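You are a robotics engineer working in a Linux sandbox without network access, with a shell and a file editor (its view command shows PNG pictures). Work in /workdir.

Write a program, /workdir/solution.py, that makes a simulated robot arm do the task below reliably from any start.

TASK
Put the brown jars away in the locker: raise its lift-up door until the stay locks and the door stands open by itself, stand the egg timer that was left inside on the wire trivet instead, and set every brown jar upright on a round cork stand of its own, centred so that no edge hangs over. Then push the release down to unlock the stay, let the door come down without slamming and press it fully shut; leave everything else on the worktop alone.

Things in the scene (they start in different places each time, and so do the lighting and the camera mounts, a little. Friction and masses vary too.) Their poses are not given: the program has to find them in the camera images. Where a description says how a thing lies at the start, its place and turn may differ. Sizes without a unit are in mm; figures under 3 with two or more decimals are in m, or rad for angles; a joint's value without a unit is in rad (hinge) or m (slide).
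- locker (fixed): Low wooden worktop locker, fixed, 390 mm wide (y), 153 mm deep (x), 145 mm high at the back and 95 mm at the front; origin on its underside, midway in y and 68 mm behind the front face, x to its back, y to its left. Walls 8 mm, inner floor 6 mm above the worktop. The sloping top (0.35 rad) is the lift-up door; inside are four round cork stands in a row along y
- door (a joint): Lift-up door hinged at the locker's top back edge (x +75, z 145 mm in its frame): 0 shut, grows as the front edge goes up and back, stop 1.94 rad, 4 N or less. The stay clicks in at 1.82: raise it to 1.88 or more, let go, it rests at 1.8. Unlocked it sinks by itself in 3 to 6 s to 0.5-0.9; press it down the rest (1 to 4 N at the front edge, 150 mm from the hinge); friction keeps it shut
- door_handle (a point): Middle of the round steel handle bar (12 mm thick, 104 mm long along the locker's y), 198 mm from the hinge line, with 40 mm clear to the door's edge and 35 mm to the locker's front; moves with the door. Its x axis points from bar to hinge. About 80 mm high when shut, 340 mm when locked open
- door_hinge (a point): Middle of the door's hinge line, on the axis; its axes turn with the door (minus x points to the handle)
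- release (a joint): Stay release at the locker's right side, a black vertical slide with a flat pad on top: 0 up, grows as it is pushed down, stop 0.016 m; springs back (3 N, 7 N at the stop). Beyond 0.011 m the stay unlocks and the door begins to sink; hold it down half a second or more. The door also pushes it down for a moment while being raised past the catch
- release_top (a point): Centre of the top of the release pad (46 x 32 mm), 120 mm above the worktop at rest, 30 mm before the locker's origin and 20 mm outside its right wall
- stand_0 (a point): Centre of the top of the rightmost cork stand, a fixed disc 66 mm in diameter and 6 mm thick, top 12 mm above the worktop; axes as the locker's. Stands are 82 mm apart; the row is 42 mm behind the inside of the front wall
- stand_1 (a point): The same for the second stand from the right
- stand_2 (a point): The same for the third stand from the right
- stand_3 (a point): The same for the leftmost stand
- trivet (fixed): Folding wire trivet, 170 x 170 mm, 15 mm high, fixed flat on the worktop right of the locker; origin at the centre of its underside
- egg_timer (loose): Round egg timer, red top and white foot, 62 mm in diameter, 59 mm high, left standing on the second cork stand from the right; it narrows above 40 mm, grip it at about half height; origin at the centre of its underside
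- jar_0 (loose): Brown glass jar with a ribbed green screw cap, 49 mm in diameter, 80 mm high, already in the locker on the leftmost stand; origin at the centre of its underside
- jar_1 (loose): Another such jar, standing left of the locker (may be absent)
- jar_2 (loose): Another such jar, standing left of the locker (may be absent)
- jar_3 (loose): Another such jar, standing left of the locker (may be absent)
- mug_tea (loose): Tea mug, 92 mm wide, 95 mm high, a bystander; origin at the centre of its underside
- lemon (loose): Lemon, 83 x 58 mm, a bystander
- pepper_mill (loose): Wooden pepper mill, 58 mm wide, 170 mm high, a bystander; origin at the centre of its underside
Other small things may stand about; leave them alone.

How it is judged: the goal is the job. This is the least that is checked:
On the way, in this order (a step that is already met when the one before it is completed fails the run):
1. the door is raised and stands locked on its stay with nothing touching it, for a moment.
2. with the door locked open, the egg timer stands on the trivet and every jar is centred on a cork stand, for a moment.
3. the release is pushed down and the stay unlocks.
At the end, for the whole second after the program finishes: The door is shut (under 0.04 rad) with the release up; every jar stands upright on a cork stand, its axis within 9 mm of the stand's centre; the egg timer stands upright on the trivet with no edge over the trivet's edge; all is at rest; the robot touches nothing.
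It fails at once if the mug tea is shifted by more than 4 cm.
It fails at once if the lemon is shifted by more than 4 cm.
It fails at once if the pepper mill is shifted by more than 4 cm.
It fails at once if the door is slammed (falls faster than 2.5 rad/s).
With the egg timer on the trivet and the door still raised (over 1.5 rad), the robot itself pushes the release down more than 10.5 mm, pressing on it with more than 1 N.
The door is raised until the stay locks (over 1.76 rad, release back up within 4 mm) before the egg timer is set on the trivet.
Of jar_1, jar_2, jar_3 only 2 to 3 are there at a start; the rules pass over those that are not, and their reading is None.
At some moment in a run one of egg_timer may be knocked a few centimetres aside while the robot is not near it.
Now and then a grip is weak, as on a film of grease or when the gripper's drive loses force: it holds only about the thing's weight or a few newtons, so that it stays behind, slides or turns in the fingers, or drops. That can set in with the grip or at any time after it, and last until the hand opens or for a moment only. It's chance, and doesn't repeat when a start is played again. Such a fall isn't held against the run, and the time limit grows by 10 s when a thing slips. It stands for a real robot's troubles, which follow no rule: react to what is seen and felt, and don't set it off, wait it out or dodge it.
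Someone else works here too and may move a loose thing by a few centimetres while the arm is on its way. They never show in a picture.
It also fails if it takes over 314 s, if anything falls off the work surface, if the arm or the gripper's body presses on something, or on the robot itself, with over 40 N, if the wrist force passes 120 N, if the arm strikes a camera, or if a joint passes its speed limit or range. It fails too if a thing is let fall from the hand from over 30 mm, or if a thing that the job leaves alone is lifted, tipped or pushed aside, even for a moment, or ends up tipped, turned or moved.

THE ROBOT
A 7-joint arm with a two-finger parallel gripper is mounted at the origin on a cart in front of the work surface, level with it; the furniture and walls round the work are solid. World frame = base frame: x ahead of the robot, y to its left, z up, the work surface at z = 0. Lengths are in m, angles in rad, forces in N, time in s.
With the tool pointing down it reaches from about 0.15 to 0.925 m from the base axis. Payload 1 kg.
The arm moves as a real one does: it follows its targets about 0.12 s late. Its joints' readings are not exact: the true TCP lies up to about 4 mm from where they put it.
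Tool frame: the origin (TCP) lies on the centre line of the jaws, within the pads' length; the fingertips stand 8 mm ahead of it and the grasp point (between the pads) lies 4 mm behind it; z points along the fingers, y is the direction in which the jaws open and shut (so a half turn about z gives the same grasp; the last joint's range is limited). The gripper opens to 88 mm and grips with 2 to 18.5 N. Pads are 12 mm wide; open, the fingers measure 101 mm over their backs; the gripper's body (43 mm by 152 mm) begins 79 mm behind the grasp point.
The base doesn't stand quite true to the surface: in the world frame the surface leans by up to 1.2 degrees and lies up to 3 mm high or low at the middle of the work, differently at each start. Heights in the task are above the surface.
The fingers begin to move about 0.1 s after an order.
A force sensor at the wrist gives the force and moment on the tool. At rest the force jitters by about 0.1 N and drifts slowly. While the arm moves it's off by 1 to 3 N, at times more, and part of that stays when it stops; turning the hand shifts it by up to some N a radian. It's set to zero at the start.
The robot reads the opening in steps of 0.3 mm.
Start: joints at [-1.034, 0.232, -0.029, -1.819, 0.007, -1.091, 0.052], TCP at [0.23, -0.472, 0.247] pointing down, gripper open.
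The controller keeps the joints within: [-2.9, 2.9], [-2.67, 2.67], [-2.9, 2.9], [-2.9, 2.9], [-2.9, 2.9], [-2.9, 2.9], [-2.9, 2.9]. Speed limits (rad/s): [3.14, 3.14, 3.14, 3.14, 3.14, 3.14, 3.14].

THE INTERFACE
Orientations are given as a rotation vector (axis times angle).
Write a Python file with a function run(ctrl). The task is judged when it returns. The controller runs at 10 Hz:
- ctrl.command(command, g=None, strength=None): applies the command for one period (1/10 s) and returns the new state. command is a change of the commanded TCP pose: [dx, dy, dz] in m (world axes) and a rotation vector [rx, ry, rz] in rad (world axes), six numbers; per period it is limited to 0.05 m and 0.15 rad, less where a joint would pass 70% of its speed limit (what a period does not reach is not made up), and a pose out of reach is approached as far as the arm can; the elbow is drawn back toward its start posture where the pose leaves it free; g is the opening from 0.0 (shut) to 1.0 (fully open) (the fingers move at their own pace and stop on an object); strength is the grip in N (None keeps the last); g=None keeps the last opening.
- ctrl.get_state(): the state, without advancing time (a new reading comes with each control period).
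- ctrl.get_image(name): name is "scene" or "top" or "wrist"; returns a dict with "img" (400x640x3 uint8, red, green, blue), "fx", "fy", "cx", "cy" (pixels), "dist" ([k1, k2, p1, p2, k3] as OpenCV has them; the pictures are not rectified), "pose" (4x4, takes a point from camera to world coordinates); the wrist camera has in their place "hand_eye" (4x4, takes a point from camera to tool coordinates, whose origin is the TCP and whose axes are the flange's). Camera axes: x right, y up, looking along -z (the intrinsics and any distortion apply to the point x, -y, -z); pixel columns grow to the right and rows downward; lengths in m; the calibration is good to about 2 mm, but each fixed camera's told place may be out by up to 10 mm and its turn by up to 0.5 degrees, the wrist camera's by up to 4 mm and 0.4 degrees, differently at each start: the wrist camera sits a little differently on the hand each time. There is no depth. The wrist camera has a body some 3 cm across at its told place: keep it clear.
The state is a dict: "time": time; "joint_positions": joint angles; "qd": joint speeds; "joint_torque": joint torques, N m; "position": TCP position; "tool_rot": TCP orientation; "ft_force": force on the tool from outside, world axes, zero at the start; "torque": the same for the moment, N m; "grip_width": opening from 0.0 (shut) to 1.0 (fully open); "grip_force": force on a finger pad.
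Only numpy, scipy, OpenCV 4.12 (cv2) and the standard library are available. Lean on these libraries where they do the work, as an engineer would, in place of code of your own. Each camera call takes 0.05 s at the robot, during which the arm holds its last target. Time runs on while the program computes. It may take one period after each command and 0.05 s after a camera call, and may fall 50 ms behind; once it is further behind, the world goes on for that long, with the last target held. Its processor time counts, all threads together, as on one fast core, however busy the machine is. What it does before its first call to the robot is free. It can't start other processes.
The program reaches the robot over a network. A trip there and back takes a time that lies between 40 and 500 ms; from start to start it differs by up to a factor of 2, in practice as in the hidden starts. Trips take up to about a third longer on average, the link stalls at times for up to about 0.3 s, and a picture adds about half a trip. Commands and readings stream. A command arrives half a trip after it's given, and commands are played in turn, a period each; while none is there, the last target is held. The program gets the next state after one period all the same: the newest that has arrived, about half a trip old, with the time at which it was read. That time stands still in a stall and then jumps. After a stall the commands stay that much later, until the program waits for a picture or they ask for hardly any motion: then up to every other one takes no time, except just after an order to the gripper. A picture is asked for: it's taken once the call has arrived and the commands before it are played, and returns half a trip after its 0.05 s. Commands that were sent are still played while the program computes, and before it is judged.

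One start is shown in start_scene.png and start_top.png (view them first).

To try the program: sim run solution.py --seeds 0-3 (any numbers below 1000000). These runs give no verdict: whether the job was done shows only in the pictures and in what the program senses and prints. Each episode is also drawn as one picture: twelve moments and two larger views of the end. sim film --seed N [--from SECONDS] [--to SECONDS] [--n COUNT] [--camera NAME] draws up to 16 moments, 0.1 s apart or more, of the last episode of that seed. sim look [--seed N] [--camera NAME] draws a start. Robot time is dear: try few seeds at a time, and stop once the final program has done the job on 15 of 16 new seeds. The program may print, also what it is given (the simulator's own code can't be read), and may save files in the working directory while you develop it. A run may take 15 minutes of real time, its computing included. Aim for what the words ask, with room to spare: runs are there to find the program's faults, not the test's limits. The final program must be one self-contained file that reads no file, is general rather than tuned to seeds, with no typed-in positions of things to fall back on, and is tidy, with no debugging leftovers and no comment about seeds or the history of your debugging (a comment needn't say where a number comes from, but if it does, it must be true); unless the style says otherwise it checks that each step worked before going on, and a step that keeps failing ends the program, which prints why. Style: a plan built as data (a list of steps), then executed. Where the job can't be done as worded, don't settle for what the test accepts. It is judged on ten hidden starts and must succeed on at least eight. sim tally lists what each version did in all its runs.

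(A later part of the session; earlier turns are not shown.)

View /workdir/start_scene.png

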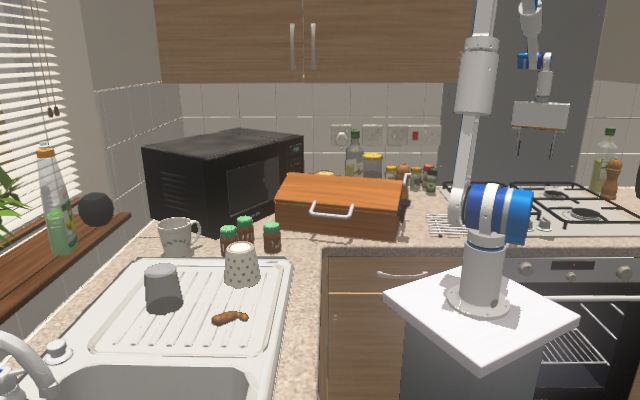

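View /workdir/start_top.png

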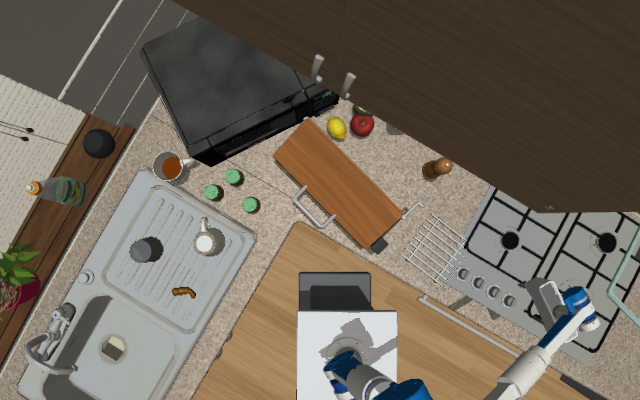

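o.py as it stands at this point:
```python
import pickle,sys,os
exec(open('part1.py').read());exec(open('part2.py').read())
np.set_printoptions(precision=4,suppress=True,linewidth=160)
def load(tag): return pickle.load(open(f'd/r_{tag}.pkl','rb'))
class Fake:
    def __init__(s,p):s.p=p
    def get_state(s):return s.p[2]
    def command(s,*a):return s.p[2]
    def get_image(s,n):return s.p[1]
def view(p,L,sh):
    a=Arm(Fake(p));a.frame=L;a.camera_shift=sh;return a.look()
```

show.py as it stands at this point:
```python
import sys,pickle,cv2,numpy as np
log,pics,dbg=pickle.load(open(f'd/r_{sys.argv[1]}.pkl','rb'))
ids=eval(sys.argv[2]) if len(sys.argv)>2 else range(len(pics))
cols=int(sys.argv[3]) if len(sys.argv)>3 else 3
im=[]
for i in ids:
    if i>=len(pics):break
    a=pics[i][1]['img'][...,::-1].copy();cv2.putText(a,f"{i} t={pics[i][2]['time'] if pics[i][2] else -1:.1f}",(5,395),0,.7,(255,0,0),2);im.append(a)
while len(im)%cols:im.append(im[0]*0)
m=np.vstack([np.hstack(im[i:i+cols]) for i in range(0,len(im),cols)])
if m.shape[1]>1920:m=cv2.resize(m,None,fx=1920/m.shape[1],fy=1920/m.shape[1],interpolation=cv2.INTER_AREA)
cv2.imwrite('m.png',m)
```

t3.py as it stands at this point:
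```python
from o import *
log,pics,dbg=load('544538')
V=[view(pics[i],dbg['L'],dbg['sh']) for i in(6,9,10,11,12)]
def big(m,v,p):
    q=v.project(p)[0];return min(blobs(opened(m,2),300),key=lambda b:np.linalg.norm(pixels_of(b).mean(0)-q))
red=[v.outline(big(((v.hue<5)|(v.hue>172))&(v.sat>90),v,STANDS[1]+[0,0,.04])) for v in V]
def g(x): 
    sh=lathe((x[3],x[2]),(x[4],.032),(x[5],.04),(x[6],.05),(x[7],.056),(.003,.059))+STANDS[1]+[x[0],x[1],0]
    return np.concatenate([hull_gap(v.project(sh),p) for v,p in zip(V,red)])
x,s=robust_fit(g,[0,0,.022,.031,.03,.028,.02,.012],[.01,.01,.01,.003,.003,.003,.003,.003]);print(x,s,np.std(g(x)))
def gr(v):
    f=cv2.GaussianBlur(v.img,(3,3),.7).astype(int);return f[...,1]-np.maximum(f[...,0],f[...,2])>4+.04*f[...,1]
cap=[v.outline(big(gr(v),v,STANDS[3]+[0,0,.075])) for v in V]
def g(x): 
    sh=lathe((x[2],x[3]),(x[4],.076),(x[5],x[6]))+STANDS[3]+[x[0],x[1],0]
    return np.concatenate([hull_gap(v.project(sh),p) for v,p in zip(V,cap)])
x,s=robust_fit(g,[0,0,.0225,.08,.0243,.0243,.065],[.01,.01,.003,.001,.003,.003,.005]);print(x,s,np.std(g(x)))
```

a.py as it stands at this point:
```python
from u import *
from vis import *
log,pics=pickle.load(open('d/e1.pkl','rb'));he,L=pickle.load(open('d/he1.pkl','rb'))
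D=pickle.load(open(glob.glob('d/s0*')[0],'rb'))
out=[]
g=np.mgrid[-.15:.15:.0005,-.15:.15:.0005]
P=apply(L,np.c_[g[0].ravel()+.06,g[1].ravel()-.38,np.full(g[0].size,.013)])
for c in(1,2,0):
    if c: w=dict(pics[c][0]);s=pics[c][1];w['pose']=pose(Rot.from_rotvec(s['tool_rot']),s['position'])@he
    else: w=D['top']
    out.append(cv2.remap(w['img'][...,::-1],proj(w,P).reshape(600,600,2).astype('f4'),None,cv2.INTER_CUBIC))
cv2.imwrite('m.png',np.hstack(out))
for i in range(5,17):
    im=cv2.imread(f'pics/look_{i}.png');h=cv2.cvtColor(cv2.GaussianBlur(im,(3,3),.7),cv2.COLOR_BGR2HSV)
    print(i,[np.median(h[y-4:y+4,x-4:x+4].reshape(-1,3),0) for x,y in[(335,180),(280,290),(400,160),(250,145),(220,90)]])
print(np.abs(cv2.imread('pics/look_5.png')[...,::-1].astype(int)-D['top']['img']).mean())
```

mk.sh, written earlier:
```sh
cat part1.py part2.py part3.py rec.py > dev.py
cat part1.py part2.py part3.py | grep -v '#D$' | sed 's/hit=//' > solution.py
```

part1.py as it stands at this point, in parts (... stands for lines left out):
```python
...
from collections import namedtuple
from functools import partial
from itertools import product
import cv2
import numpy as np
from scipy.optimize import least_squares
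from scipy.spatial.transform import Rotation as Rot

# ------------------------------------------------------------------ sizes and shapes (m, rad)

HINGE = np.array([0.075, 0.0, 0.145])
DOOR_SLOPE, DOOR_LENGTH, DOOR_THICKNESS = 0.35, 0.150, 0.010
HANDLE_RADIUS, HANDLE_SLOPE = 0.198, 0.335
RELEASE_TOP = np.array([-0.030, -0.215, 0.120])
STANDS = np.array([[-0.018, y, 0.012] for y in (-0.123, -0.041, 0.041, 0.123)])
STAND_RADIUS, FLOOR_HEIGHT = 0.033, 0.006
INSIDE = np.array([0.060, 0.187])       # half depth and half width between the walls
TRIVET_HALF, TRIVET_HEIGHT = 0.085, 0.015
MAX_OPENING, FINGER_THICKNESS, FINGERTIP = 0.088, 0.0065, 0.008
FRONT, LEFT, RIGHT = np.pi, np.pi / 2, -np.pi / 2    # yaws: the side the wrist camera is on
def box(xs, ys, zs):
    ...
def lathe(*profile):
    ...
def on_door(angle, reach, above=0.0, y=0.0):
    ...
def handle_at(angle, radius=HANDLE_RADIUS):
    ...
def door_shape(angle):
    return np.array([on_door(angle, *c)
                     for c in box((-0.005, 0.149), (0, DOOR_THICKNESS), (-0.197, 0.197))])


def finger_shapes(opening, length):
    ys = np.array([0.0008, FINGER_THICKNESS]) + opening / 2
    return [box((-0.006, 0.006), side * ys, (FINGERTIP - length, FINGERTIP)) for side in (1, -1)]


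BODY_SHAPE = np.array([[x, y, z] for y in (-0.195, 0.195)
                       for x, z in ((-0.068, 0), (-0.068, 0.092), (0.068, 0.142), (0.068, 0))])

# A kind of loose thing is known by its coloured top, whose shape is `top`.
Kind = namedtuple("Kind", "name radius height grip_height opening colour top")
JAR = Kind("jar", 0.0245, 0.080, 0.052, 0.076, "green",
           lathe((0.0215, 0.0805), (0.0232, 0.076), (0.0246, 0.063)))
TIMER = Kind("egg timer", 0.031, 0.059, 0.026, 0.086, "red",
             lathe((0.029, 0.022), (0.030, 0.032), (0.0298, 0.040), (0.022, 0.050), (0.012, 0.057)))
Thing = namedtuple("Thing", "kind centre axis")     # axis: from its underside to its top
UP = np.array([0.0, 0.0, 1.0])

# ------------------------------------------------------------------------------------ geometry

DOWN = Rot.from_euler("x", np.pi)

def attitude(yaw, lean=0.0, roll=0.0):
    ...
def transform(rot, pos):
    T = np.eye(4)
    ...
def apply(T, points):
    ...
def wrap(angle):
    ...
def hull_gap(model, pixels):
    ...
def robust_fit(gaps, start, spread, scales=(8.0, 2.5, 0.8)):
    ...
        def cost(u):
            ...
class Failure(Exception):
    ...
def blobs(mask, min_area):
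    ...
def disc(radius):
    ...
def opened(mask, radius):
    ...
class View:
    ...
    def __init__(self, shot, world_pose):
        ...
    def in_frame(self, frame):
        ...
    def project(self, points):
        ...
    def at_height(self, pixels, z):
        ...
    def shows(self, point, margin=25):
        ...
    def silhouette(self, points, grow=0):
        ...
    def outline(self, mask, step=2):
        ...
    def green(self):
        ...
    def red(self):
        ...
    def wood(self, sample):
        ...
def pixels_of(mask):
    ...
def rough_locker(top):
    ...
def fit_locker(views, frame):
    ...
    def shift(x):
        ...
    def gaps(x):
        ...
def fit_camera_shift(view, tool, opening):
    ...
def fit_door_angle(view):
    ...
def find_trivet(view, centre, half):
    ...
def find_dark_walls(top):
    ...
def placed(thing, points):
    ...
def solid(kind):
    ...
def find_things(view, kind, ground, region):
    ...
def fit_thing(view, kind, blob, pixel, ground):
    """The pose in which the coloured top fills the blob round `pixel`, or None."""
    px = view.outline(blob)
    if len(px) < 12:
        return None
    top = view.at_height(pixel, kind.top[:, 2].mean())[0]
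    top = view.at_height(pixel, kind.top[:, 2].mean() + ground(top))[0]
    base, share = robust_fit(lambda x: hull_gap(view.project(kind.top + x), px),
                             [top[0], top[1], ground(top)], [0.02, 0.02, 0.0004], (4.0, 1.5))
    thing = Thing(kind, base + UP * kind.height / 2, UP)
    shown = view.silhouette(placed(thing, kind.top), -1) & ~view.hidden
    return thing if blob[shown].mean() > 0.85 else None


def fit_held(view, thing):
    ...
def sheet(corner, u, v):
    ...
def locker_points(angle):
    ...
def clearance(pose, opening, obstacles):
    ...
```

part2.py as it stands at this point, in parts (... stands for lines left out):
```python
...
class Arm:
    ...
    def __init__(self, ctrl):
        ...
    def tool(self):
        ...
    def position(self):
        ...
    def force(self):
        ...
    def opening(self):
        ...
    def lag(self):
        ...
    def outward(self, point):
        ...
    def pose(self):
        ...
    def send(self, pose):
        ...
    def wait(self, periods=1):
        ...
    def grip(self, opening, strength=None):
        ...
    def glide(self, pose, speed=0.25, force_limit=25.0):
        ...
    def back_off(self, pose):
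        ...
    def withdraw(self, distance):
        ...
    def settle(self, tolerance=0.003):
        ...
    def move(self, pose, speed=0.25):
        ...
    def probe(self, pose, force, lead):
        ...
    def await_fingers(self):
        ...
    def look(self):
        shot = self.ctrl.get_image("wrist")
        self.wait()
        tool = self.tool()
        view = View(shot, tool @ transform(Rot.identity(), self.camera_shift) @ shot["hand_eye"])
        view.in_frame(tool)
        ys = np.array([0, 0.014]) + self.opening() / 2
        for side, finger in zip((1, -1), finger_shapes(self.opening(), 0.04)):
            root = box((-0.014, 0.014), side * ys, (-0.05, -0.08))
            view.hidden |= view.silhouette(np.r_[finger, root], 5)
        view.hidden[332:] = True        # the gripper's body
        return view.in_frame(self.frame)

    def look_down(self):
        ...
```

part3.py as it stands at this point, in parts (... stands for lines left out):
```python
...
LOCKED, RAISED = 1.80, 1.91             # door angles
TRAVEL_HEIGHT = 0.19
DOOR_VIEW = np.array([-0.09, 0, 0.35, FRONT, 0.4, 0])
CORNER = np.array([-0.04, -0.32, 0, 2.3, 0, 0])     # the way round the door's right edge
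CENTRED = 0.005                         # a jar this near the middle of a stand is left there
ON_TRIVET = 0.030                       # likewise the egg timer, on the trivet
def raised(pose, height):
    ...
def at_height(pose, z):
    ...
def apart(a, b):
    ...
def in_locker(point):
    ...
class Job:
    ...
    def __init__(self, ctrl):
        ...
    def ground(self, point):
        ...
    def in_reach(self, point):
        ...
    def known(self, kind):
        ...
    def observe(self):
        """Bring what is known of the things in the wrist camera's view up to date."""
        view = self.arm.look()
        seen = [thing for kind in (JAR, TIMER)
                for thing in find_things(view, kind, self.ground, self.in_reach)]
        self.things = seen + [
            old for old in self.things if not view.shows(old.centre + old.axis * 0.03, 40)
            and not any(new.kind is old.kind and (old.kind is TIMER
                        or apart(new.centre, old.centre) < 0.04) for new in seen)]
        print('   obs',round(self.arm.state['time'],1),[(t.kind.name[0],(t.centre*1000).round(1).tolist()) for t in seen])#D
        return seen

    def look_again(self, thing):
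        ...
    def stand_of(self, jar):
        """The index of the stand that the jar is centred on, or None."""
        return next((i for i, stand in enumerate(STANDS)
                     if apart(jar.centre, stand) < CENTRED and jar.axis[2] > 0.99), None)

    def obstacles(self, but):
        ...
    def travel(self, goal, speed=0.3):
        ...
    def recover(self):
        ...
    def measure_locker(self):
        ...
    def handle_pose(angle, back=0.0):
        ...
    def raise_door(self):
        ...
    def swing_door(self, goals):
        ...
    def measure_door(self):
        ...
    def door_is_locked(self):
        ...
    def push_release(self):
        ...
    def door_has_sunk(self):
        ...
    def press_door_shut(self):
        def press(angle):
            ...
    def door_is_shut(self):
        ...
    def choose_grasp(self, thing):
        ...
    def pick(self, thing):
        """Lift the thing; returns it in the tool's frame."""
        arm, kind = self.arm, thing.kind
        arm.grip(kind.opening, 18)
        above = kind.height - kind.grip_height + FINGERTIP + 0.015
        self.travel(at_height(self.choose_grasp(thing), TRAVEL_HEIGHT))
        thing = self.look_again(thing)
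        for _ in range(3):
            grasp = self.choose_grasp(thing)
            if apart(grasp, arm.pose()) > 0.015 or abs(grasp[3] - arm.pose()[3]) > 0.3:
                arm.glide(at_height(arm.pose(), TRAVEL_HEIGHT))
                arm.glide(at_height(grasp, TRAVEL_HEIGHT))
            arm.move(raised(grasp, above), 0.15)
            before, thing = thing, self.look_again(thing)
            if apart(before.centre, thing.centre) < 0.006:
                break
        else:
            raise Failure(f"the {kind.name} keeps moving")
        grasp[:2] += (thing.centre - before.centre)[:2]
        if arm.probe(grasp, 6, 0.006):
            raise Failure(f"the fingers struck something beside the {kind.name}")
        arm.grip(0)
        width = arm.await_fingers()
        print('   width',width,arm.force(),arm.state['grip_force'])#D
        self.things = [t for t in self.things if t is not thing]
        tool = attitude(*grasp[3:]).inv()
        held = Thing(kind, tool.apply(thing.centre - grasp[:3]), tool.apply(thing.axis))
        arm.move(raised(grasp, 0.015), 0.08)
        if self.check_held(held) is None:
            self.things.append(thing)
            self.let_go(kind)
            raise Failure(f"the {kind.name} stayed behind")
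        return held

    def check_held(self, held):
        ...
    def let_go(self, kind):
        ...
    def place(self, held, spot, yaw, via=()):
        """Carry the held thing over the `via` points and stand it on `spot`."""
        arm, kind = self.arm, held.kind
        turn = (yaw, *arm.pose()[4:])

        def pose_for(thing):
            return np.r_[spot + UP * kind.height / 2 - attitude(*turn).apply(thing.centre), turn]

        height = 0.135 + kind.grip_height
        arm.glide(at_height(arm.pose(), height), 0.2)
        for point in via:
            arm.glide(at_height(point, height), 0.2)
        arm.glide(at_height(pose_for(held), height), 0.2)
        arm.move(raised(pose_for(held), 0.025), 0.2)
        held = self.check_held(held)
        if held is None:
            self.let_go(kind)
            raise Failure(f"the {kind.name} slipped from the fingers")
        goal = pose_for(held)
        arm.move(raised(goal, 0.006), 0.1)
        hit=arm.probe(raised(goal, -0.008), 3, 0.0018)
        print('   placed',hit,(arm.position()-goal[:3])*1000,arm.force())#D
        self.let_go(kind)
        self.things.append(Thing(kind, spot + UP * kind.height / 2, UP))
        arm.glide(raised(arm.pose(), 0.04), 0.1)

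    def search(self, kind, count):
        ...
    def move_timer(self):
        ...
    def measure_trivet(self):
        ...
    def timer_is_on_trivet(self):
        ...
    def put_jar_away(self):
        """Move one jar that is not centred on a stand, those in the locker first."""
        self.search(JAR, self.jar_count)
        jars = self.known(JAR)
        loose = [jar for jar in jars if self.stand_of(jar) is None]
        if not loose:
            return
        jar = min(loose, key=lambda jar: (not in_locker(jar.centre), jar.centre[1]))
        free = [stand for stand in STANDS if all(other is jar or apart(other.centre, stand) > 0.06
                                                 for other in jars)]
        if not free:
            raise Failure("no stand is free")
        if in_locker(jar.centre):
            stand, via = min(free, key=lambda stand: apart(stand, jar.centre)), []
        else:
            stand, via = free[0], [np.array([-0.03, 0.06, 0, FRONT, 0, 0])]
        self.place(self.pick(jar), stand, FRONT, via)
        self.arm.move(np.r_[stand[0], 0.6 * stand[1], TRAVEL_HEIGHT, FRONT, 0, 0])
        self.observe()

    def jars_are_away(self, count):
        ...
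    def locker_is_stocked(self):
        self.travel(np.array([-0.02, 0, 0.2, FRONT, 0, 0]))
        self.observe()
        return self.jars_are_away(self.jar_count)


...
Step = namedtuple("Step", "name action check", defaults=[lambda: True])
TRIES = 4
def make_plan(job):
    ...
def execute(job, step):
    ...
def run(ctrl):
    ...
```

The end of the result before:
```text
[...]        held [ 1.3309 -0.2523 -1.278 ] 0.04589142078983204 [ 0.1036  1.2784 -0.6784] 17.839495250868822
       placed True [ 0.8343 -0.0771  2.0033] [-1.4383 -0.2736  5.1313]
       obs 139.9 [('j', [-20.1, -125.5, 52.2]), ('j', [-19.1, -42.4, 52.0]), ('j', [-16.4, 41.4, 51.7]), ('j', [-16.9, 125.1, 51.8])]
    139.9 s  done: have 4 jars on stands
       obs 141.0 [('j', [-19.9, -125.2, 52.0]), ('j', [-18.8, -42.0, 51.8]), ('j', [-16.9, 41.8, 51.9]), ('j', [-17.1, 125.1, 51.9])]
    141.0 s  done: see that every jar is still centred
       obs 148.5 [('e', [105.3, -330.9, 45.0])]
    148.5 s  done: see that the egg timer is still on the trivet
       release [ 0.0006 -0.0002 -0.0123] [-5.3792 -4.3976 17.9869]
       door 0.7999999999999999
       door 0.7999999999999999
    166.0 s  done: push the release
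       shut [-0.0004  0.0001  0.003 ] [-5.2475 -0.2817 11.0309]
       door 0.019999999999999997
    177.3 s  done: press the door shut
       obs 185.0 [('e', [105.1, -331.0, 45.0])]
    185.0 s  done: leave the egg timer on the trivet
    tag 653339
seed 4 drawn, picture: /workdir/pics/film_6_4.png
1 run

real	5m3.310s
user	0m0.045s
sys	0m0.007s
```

```bash
cd /workdir; python -c "
from o import *
log,pics,dbg=load('653339');print([(i,round(p[2]['time'],1)) for i,p in enumerate(pics)])"; python show.py 653339 "[7,8,9,10,11,13,14,15,32,33,34,37]"
```

View /workdir/m.png

```text
[(0, 0.5), (1, 3.2), (2, 10.1), (3, 10.3), (4, 14.0), (5, 34.6), (6, 35.4), (7, 37.7), (8, 39.6), (9, 44.3), (10, 53.9), (11, 58.2), (12, 66.0), (13, 68.0), (14, 72.6), (15, 78.7), (16, 83.8), (17, 85.9), (18, 88.6), (19, 93.0), (20, 96.4), (21, 102.0), (22, 103.7), (23, 105.5), (24, 109.9), (25, 115.0), (26, 120.4), (27, 123.1), (28, 125.1), (29, 129.5), (30, 134.7), (31, 139.9), (32, 141.0), (33, 148.5), (34, 165.2), (35, 166.0), (36, 177.3), (37, 185.0)]
```

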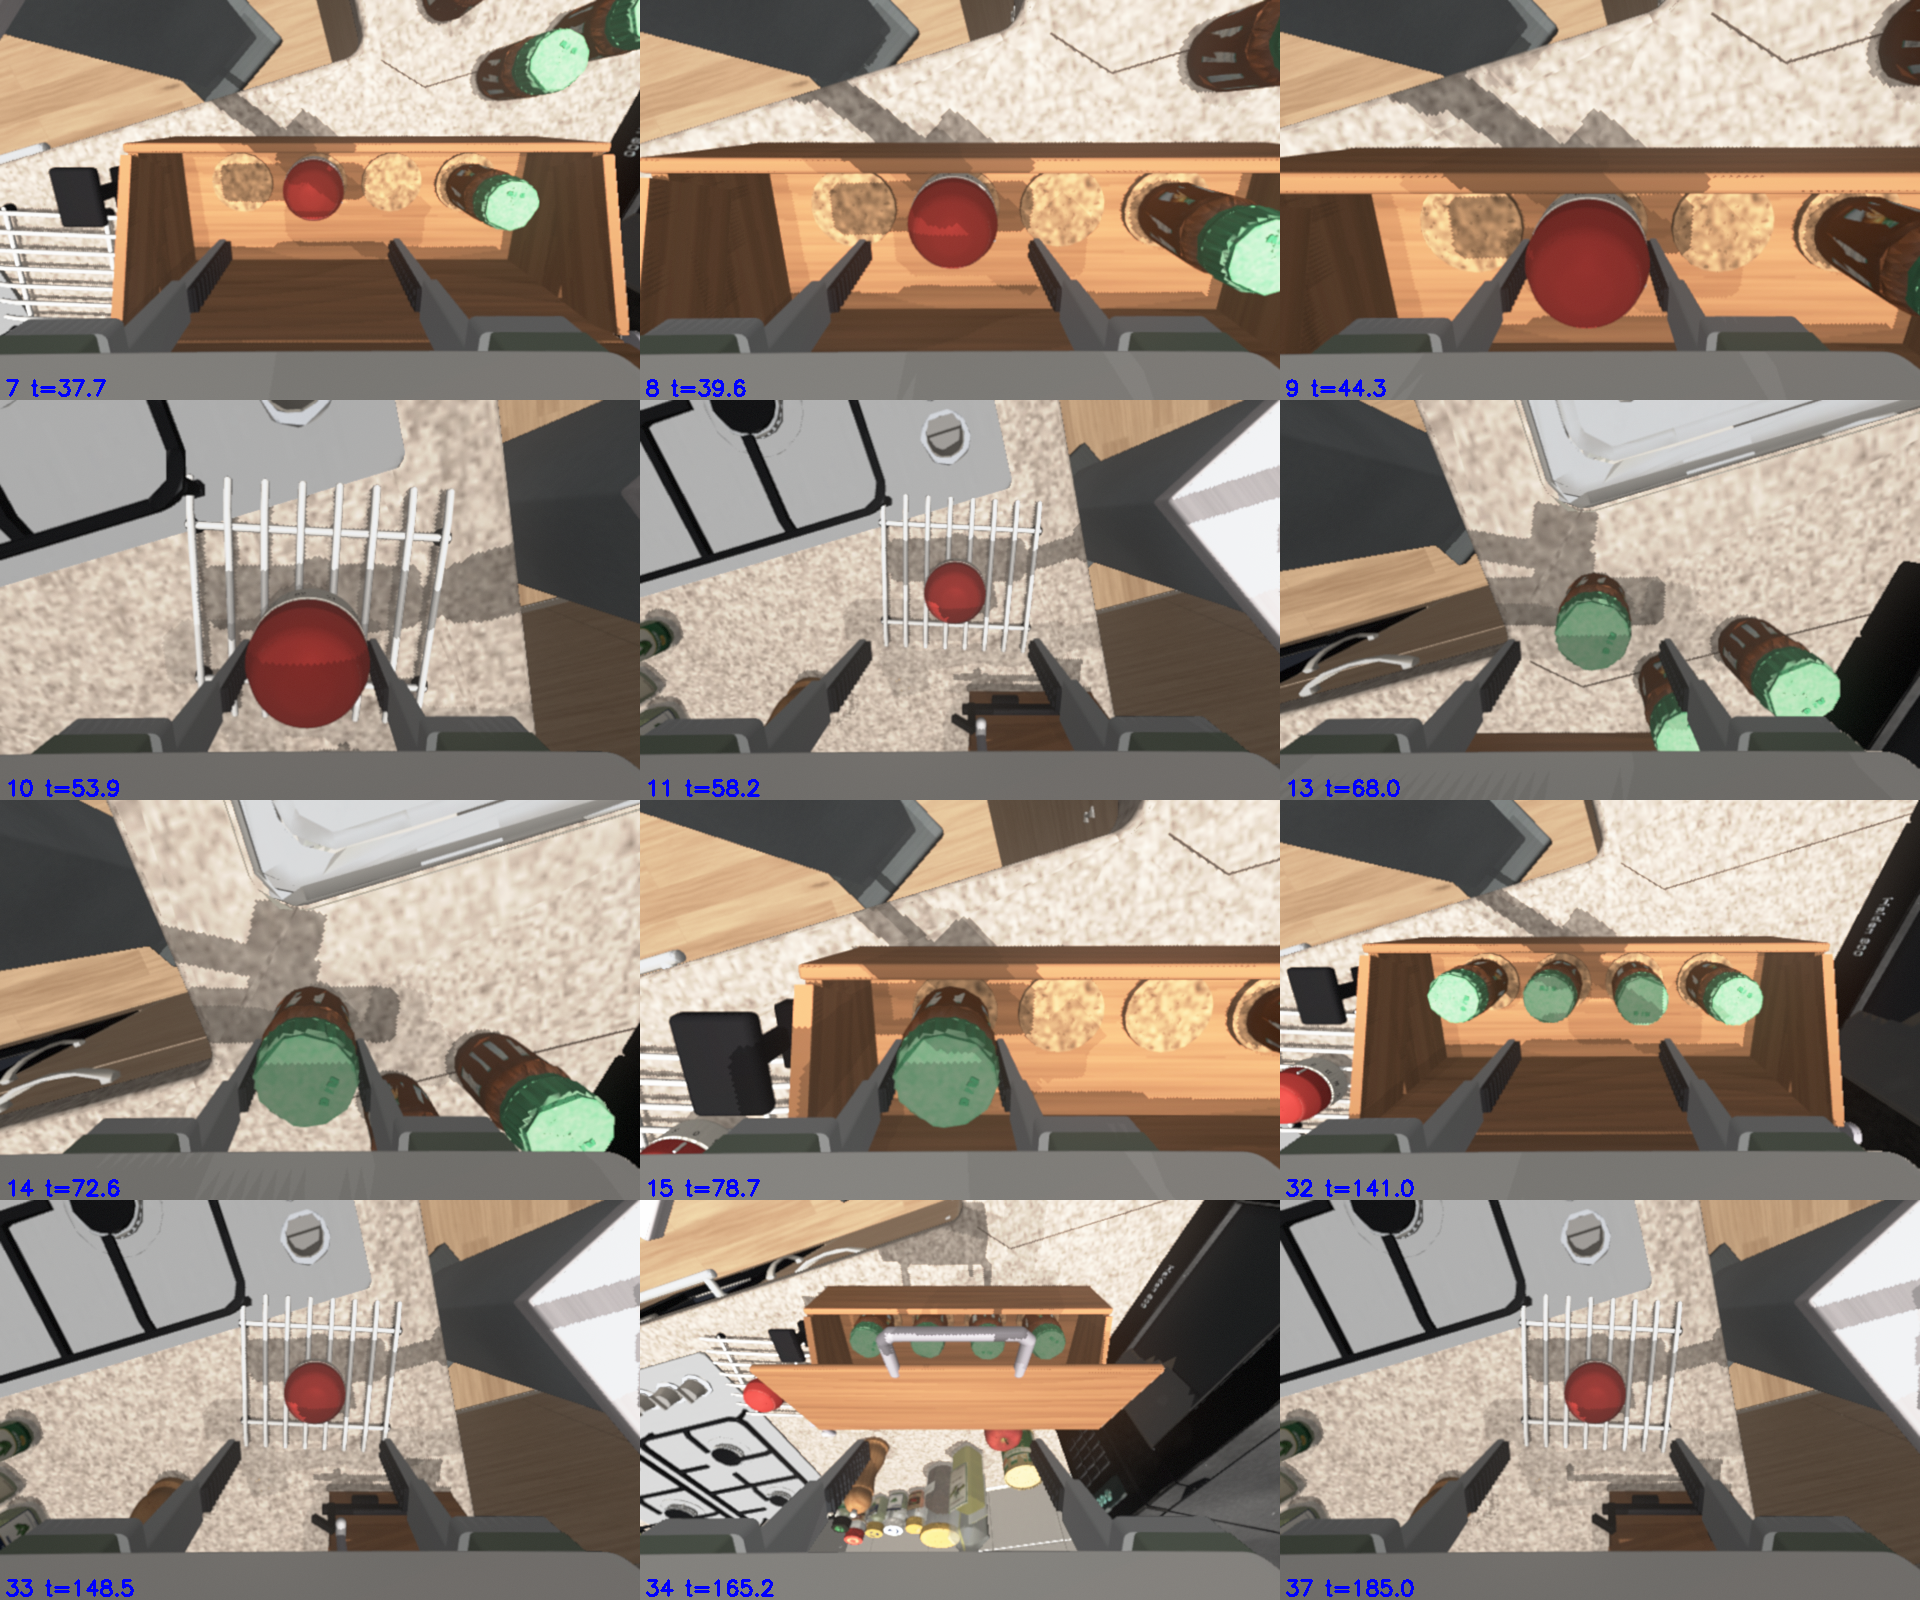

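```bash
cd /workdir; cat > t3.py <<'E'
from o import *
log,pics,dbg=load('653339');L=dbg['L']
def V(i): return view(pics[i],L,dbg['sh'])
def big(m,v,p):
    q=v.project(p)[0];return min(blobs(opened(m,2),300),key=lambda b:np.linalg.norm(pixels_of(b).mean(0)-q))
p9=apply(np.linalg.inv(L),pics[9][2]['position'])
S=np.array([-.017,-.043,.012]);T=np.array([.105,-.331,.015])
obs=[(V(i),k,c) for i,k,c in[(5,0,S),(7,0,S),(8,0,S),(9,1,S+[0,0,.015]),(11,2,T),(16,2,T),(26,2,T),(33,2,T),(36,2,T)]]
px=[v.outline(big(v.red(),v,c+[0,0,.04])) for v,k,c in obs]
def g(x,sep=False):
    z0,zc,R,H=x[:4];a=np.linspace(0,1.45,7)
    sh=lathe((R,z0),*zip(R*np.cos(a),zc+(H-zc)*np.sin(a)))
    r=[hull_gap(v.project(sh+c+np.r_[x[4+2*k:6+2*k],x[10]*(k==2)]),p) for (v,k,c),p in zip(obs,px)]
    return r if sep else np.concatenate(r)
x,s=robust_fit(g,[.022,.03,.03,.059]+[0]*7,[.01,.01,.003,.005]+[.005]*7);print(x,s,[np.median(np.abs(r)).round(2) for r in g(x,1)])
obs=[(V(i),k) for i,k in[(7,3),(16,3),(17,3),(18,3),(16,0),(21,0),(26,0),(31,0),(32,0),(26,1),(31,1),(32,1),(31,2),(32,2)]]
px=[v.outline(big(v.green(),v,STANDS[k]+[0,0,.075])) for v,k in obs]
def g(x,sep=False):
    sh=lathe((x[0],x[1]),(x[2],x[1]-.004),(x[3],x[4]))
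    r=[hull_gap(v.project(sh+STANDS[k]+np.r_[x[5+2*k:7+2*k],0]),p) for (v,k),p in zip(obs,px)]
    return r if sep else np.concatenate(r)
x,s=robust_fit(g,[.0215,.08,.023,.0243,.064]+[0]*8,[.003,.005,.003,.003,.005]+[.005]*8);print(x,s,[np.median(np.abs(r)).round(2) for r in g(x,1)])
out=[]
for i in(7,15,32):
    v=V(i);r=np.s_[120:260,60:560]
    im=cv2.resize(v.img[r][...,::-1],None,fx=3.6,fy=3.6,interpolation=cv2.INTER_CUBIC)
    for s in STANDS:
        for p in v.project(s+lathe((.033,0))):cv2.circle(im,tuple(((p-[60,120]+.5)*3.6).astype(int)),2,(255,0,0),-1)
    out.append(im)
cv2.imwrite('m.png',np.vstack(out))
E
python t3.py
```

View /workdir/m.png

```text
[ 0.0291  0.0389  0.0299  0.0638 -0.0006 -0.0001 -0.0006 -0.0009 -0.0001 -0.0005  0.0005] 0.765685019206146 [np.float64(0.68), np.float64(0.28), np.float64(0.28), np.float64(0.36), np.float64(0.38), np.float64(3.15), np.float64(2.96), np.float64(0.37), np.float64(1.92)]
[ 0.021   0.0841  0.0225  0.0242  0.0661 -0.0027 -0.0005 -0.0016 -0.0004  0.0004  0.0004  0.0013  0.0014] 0.861646234676007 [np.float64(0.96), np.float64(1.11), np.float64(0.62), np.float64(0.69), np.float64(1.21), np.float64(0.93), np.float64(0.45), np.float64(0.56), np.float64(0.33), np.float64(0.58), np.float64(0.36), np.float64(0.32), np.float64(0.37), np.float64(0.32)]
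```

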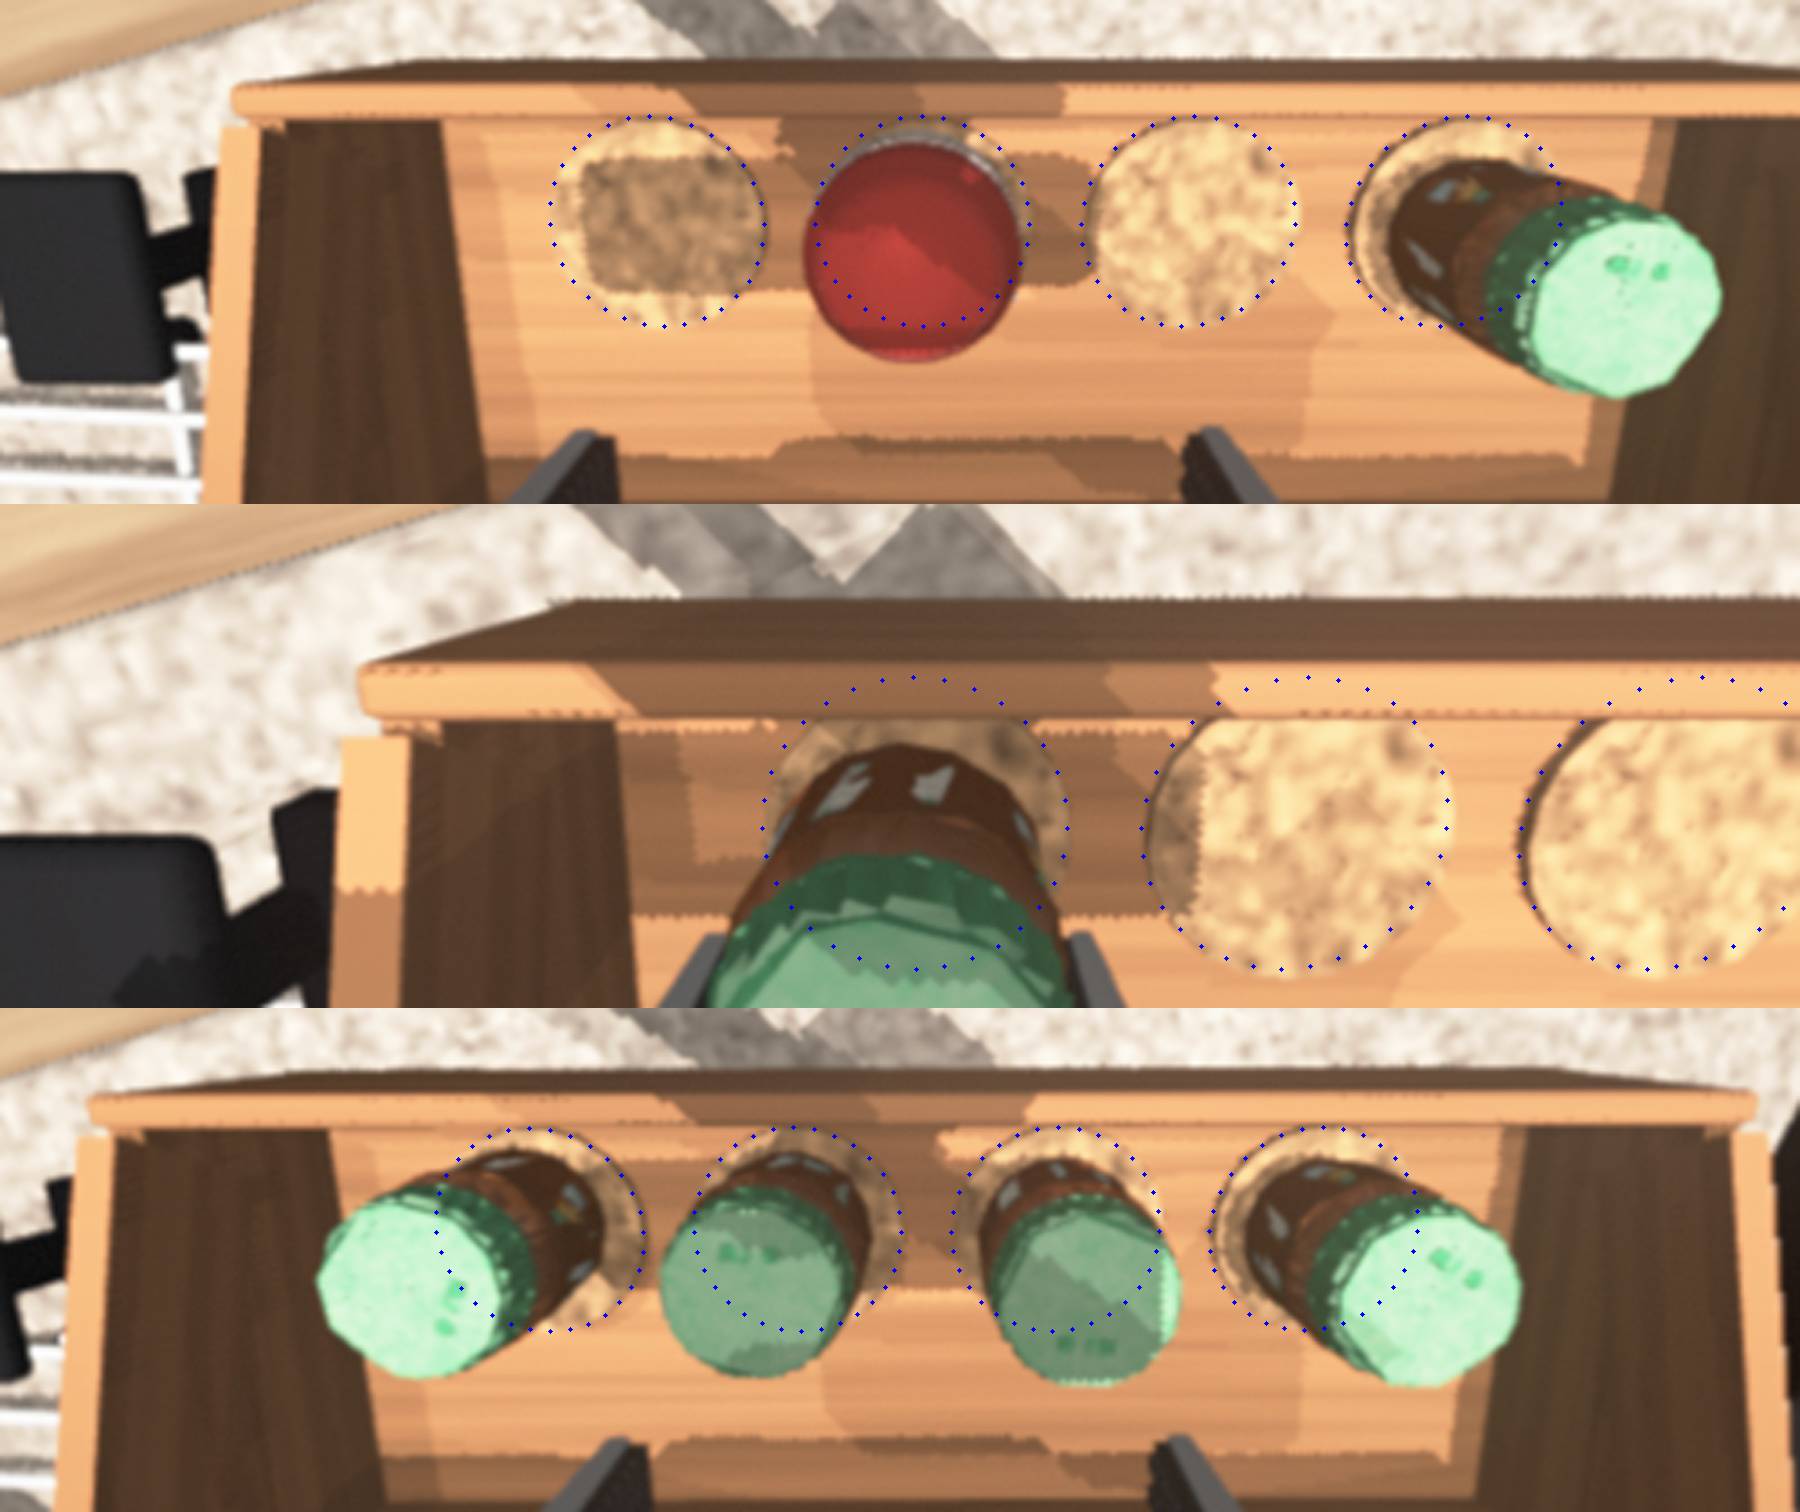

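```bash
cd /workdir; python - <<'E'
s=open('part1.py').read()
s=s.replace("0.35, 0.150, 0.010","0.35, 0.150, 0.009").replace("(-0.197, 0.197)","(-0.196, 0.196)")
s=s.replace("lathe((0.0215, 0.0805), (0.0232, 0.076), (0.0246, 0.063))","lathe((0.021, 0.0805), (0.0225, 0.0765), (0.0242, 0.063))")
s=s.replace("lathe((0.029, 0.022), (0.030, 0.032), (0.0298, 0.040), (0.022, 0.050), (0.012, 0.057))","lathe((0.030, 0.025), *[(0.030 * np.cos(a), 0.035 + 0.025 * np.sin(a))\n                                     for a in np.linspace(0, 1.45, 7)])")
s=s.replace('''Thing = namedtuple("Thing", "kind centre axis")     # axis: from its underside to its top''','''# `axis` points from a thing's underside to its top; `doubt` is the error that a slanting view adds.
Thing = namedtuple("Thing", "kind centre axis doubt", defaults=[0.02])''')
s=s.replace("thing = Thing(kind, base + UP * kind.height / 2, UP)","thing = Thing(kind, base + UP * kind.height / 2, UP, 0.02 * abs(base - view.pose[:3, 3])[1])")
open('part1.py','w').write(s)
s=open('part2.py').read()
a=s.index("        ys = np.array([0, 0.014])");b=s.index("        return view.in_frame(self.frame)")
s=s[:a]+'''        inner = self.opening() / 2
        for side, finger in zip((1, -1), finger_shapes(self.opening(), 0.04)):
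            root = box((-0.012, 0.012), (side * inner, side * (inner + 0.012)), (-0.045, -0.08))
            carriage = box((-0.016, 0.016), (side * inner, side * (inner + 0.06)), (-0.068, -0.09))
            view.hidden |= view.silhouette(np.r_[finger, root], 4) | view.silhouette(carriage, 4)
        view.hidden |= view.silhouette(box((-0.022, 0.022), (-0.09, 0.09), (-0.087, -0.11)), 4)
'''+s[b:]
open('part2.py','w').write(s)
s=open('part3.py').read()
a=s.index("        self.things = seen + [");b=s.index("        print('   obs'")
s=s[:a]+'''        things = list(seen)
        for old in self.things:
            same = [i for i, new in enumerate(seen) if new.kind is old.kind
                    and (old.kind is TIMER or apart(new.centre, old.centre) < 0.04)]
            if not same and not view.shows(old.centre + old.axis * 0.03, 40):
                things.append(old)
            for i in same:      # an earlier, straighter view counts while this one agrees with it
                if max(2 * old.doubt, apart(seen[i].centre, old.centre) - 0.002) < seen[i].doubt:
                    things[i] = old
        self.things = things
'''+s[b:]
s=s.replace("apart(jar.centre, stand) < CENTRED and jar.axis[2] > 0.99), None)","apart(jar.centre, stand) < CENTRED + min(jar.doubt, 0.005)\n                     and jar.axis[2] > 0.99), None)")
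s=s.replace("self.things = [t for t in self.things if t is not thing]","self.things = [t for t in self.things if apart(t.centre, thing.centre) > 0.02]")
s=s.replace('''        self.travel(np.array([-0.02, 0, 0.2, FRONT, 0, 0]))
        self.observe()
''','''        for y in (0.082, -0.082):
            self.travel(np.array([STANDS[0, 0], y, TRAVEL_HEIGHT, FRONT, 0, 0]))
            self.observe()
''').replace("np.r_[stand[0], 0.6 * stand[1], TRAVEL_HEIGHT, FRONT, 0, 0]","np.r_[stand[:2], TRAVEL_HEIGHT, FRONT, 0, 0]")
s=s.replace("arm.move(raised(goal, 0.006), 0.1)","arm.move(raised(goal, 0.007), 0.1)")
open('part3.py','w').write(s)
E
cat > t5.py <<'E'
from o import *
log,pics,dbg=load('653339');L=dbg['L']
F=fit_locker([view(pics[i],L,dbg['sh']) for i in(3,4)],L);E=np.linalg.inv(L)@F;print(E[:3,3],Rot.from_matrix(E[:3,:3]).as_rotvec())
out=[]
l1,p1=pickle.load(open('d/e1.pkl','rb'))
for v in [view(pics[i],L,dbg['sh']) for i in(7,14)]+[view([0,*p1[i][:2]],L,np.array([.0023,.0037,.0028])) for i in(3,4)]:
    im=v.img[...,::-1].copy();im[v.hidden]=im[v.hidden]*.6+[0,0,100];out.append(im)
cv2.imwrite('m.png',np.vstack([np.hstack(out[:2]),np.hstack(out[2:])]))
E
python t5.py; sh mk.sh; time sim run dev.py --seeds 5-8 > o1.txt; grep -v -e obs -e grasp o1.txt
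```

View /workdir/m.png

```text
[-0.0002 -0.0015  0.001 ] [0.0007 0.0069 0.0019]
seed 5: ran (43.54 s, 0.49 s of it while the program computed)
  peaks (forces smoothed over 0.04 s; joint_speed as a share of its limit): {'wrist_N': 9.19, 'joint_speed': 0.69}; upsets: ['egg_timer knocked at 22.8 s']
  printed:
      3.3 s  done: measure the trivet
       shift [-0.0022  0.0001  0.0004] L [ 0.5219  0.0692 -0.0019] [ 0.0189  0.0003 -0.6309] trivet [ 0.0755 -0.3615  0.015 ]
     14.1 s  done: measure the locker
       give [0.0019 0.0017 0.0003] 9.288401286756917 [-0.154   4.3976 -1.4318]
       door 1.82
       door 1.82
     36.4 s  done: raise the door until it locks
    tag 249812
seed 6: ran (180.41 s, 0.57 s of it while the program computed)
  peaks (forces smoothed over 0.04 s; joint_speed as a share of its limit): {'wrist_N': 17.09, 'joint_speed': 0.69}; upsets: ['egg_timer knocked at 8.6 s']
  printed:
      3.3 s  done: measure the trivet
       shift [ 0.0009 -0.0002  0.0051] L [0.5372 0.0437 0.0016] [-0.003   0.014  -0.6626] trivet [ 0.044  -0.3465  0.015 ]
     14.1 s  done: measure the locker
       give [ 0.0016 -0.0002  0.0002] 10.299221539275488 [ 0.125   4.0052 -1.2793]
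       door 1.82
       door 1.82
     36.4 s  done: raise the door until it locks
       width 0.06019092147072174 [ 0.5706 -1.1232  0.7421] 17.98577204036974
       held [-6.9506 -1.0591  6.3326] 0.06019092147072174 [ 0.616  -1.2993 -1.5158] 17.96836881528236
       held [ 3.7786 -0.2306 -5.1298] 0.06019092147072174 [ 0.6137  0.0391 -1.3043] 17.967669570103908
       placed True [ 1.5456 -0.4484  0.9703] [-0.2924 -0.0834  3.4481]
     63.3 s  done: stand the egg timer on the trivet
       width 0.0468890603722197 [ 0.6765 -0.5142  1.1331] 17.999973087171384
       held [ 0.4906 -0.1441  1.5203] 0.0468890603722197 [ 0.6327 -0.7215 -1.272 ] 17.999918214300124
       held [ 0.5386 -0.1315  1.3706] 0.0468890603722197 [ 0.8745 -1.1985 -1.0372] 18.000168726684933
       placed True [ 1.6784 -0.1199 -0.1621] [-0.8916 -1.6218  8.7508]
     89.5 s  done: have 2 jars on stands
       width 0.04589142078983204 [ 0.6381 -1.1924  1.2134] 17.901809411578142
       held [ 0.4385 -0.1379  2.0382] 0.04589142078983204 [ 0.6839 -1.0054 -0.9407] 17.90837494247171
       held [ 0.5024 -0.1749  1.8532] 0.04589142078983204 [ 0.6543 -0.9624 -0.8771] 17.908183021772857
       placed True [ 1.1378 -0.3249 -0.5595] [-1.9632 -2.6664  8.5304]
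    110.7 s  done: have 3 jars on stands
       width 0.0468890603722197 [ 1.0891 -0.3888  0.8651] 17.99999244773062
       held [ 0.6393 -0.1302 -0.0117] 0.0468890603722197 [ 0.7092 -0.6428 -1.0505] 18.000125838298118
       held [ 0.4279 -0.2016  0.5137] 0.0468890603722197 [ 0.9442 -1.0764 -1.12  ] 18.00018279289361
       placed True [ 1.5048 -0.0668  0.3374] [-1.0584 -2.3139  5.9666]
    131.1 s  done: have 4 jars on stands
    134.1 s  done: see that every jar is still centred
    141.0 s  done: see that the egg timer is still on the trivet
       release [ 0.0011 -0.0003 -0.0161] [-4.5154 -2.255  15.9664]
       door 0.7999999999999999
       door 0.7999999999999999
    159.2 s  done: push the release
       shut [ 0.0007 -0.0002  0.0016] [-5.545  -3.1226 10.6724]
       door 0.019999999999999997
    171.1 s  done: press the door shut
    179.1 s  done: leave the egg timer on the trivet
    tag 510625
seed 7: ran (158.4 s, 0.42 s of it while the program computed)
  peaks (forces smoothed over 0.04 s; joint_speed as a share of its limit): {'wrist_N': 20.84, 'joint_speed': 0.68}; upsets: ['egg_timer knocked at 13.7 s']
  printed:
      3.5 s  done: measure the trivet
       shift [0.0008 0.0021 0.0032] L [0.5346 0.0673 0.0002] [ 0.012  -0.0047 -0.7762] trivet [ 0.101  -0.3645  0.015 ]
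     14.7 s  done: measure the locker
       give [ 0.0014 -0.0004  0.0003] 10.191967202950618 [-0.4017  4.5759 -1.4441]
       door 1.82
       door 1.84
     36.3 s  done: raise the door until it locks
       width 0.06019092147072174 [-0.5873 -1.3266  1.7988] 17.998805073439144
       held [-6.846  -1.1706  8.0303] 0.06019092147072174 [ 0.0193 -0.9716 -1.3   ] 17.997072602647677
       held [ 0.7576 -0.488  -0.5982] 0.06019092147072174 [ 0.4431 -0.5182 -1.2027] 17.99654953489153
       placed True [ 0.9288 -0.3455 -1.5327] [-2.0841 -0.5794  9.1097]
     61.9 s  done: stand the egg timer on the trivet
       width 0.04655651384475715 [-0.0196 -0.8501  0.6607] 17.99951275708736
       held [ 0.6805 -0.5262  0.3851] 0.04655651384475715 [ 0.0256 -1.1169 -1.1246] 17.99988333368674
       held [ 0.9048 -0.4691 -0.2673] 0.04655651384475715 [ 0.0094 -0.8843 -0.865 ] 17.999727864662418
       placed True [0.9279 0.009  0.0087] [-1.5865 -1.8031  9.8701]
     87.7 s  done: have 2 jars on stands
       width 0.0468890603722197 [-0.0588 -1.025   0.4985] 18.000340349972248
       held [ 2.2228 -0.3267 -2.0956] 0.0468890603722197 [ 0.2945 -0.9066 -1.3939] 17.99993279237242
       held [ 2.0667 -0.3284 -1.8402] 0.0468890603722197 [-0.2796 -1.1021 -1.1898] 18.00004172939225
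       placed True [ 0.9352 -0.1497  0.952 ] [-2.3239 -2.4318  8.732 ]
    108.9 s  done: have 3 jars on stands
    112.3 s  done: see that every jar is still centred
    118.9 s  done: see that the egg timer is still on the trivet
       release [ 0.0006 -0.     -0.0172] [-4.7106 -4.0316 17.9154]
       door 0.7999999999999999
       door 0.7999999999999999
    137.4 s  done: push the release
       shut [ 0.0004 -0.0002  0.0013] [-5.7942 -3.6805 11.1335]
       door 0.019999999999999997
    149.3 s  done: press the door shut
    157.0 s  done: leave the egg timer on the trivet
    tag 328423
seed 8: ran (162.14 s, 0.49 s of it while the program computed)
  peaks (forces smoothed over 0.04 s; joint_speed as a share of its limit): {'wrist_N': 18.23, 'joint_speed': 0.69}; upsets: ['egg_timer knocked at 27.4 s', 'jar_1 was moved 16 mm at 70.0 s']
  printed:
      3.6 s  done: measure the trivet
       shift [0.0017 0.0024 0.0029] L [0.5289 0.0722 0.0001] [-0.0001 -0.003  -0.6445] trivet [ 0.062  -0.3795  0.015 ]
     14.4 s  done: measure the locker
       give [0.0021 0.0033 0.0002] 9.3245235158517 [ 0.45    6.2337 -0.2559]
       door 1.82
       door 1.82
     36.8 s  done: raise the door until it locks
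       width 0.059858374943259185 [-0.5218  1.786   0.6006] 18.00080307928056
       held [ 2.1589 -0.3775 -2.9049] 0.059858374943259185 [-0.5373  2.1906 -1.3203] 17.996081373526067
       held [ 2.1095 -0.3113 -2.8926] 0.059858374943259185 [-0.7981  0.5488 -1.0577] 17.99598092044448
       placed True [ 1.2166 -0.4903  2.7068] [-2.1094  0.932   6.4979]
     62.5 s  done: stand the egg timer on the trivet
       width 0.04655651384475715 [-1.0627  0.9495 -0.2424] 17.999247380248562
       held [1.4316 0.0529 0.4667] 0.04655651384475715 [-0.7556  1.1064 -1.0741] 17.99909499632122
       held [ 1.2397 -0.1355  0.9134] 0.04655651384475715 [-0.4354  2.1188 -1.1813] 17.99927573514651
       placed True [ 1.578  -0.1931  1.82  ] [-1.7457  1.6789  7.9777]
     90.1 s  done: have 2 jars on stands
       width 0.0455588742623695 [-0.483   1.8567  0.6822] 17.993328385055065
       held [ 0.2442 -0.243   2.972 ] 0.0455588742623695 [-0.4339  1.657  -0.8685] 17.992968829348683
       held [ 0.3227 -0.2377  2.6387] 0.0455588742623695 [-0.3957  1.812  -0.9249] 17.992952037602663
       placed True [ 1.2984 -0.2316 -1.0123] [-2.6522  0.5392  8.3006]
    113.1 s  done: have 3 jars on stands
    116.4 s  done: see that every jar is still centred
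    123.2 s  done: see that the egg timer is still on the trivet
       release [ 0.0011 -0.0004 -0.015 ] [-5.5695 -2.5028 14.7891]
       door 0.7999999999999999
       door 0.7999999999999999
    141.3 s  done: push the release
       shut [ 0.0012 -0.0001  0.001 ] [-5.8261  0.0491 11.1168]
       door 0.019999999999999997
    153.1 s  done: press the door shut
    160.8 s  done: leave the egg timer on the trivet
    tag 332221
seed 5 drawn, picture: /workdir/pics/film_10_5.png
seed 6 drawn, picture: /workdir/pics/film_10_6.png
seed 7 drawn, picture: /workdir/pics/film_10_7.png
seed 8 drawn, picture: /workdir/pics/film_10_8.png
4 run

real	5m7.630s
user	0m0.025s
sys	0m0.008s
```

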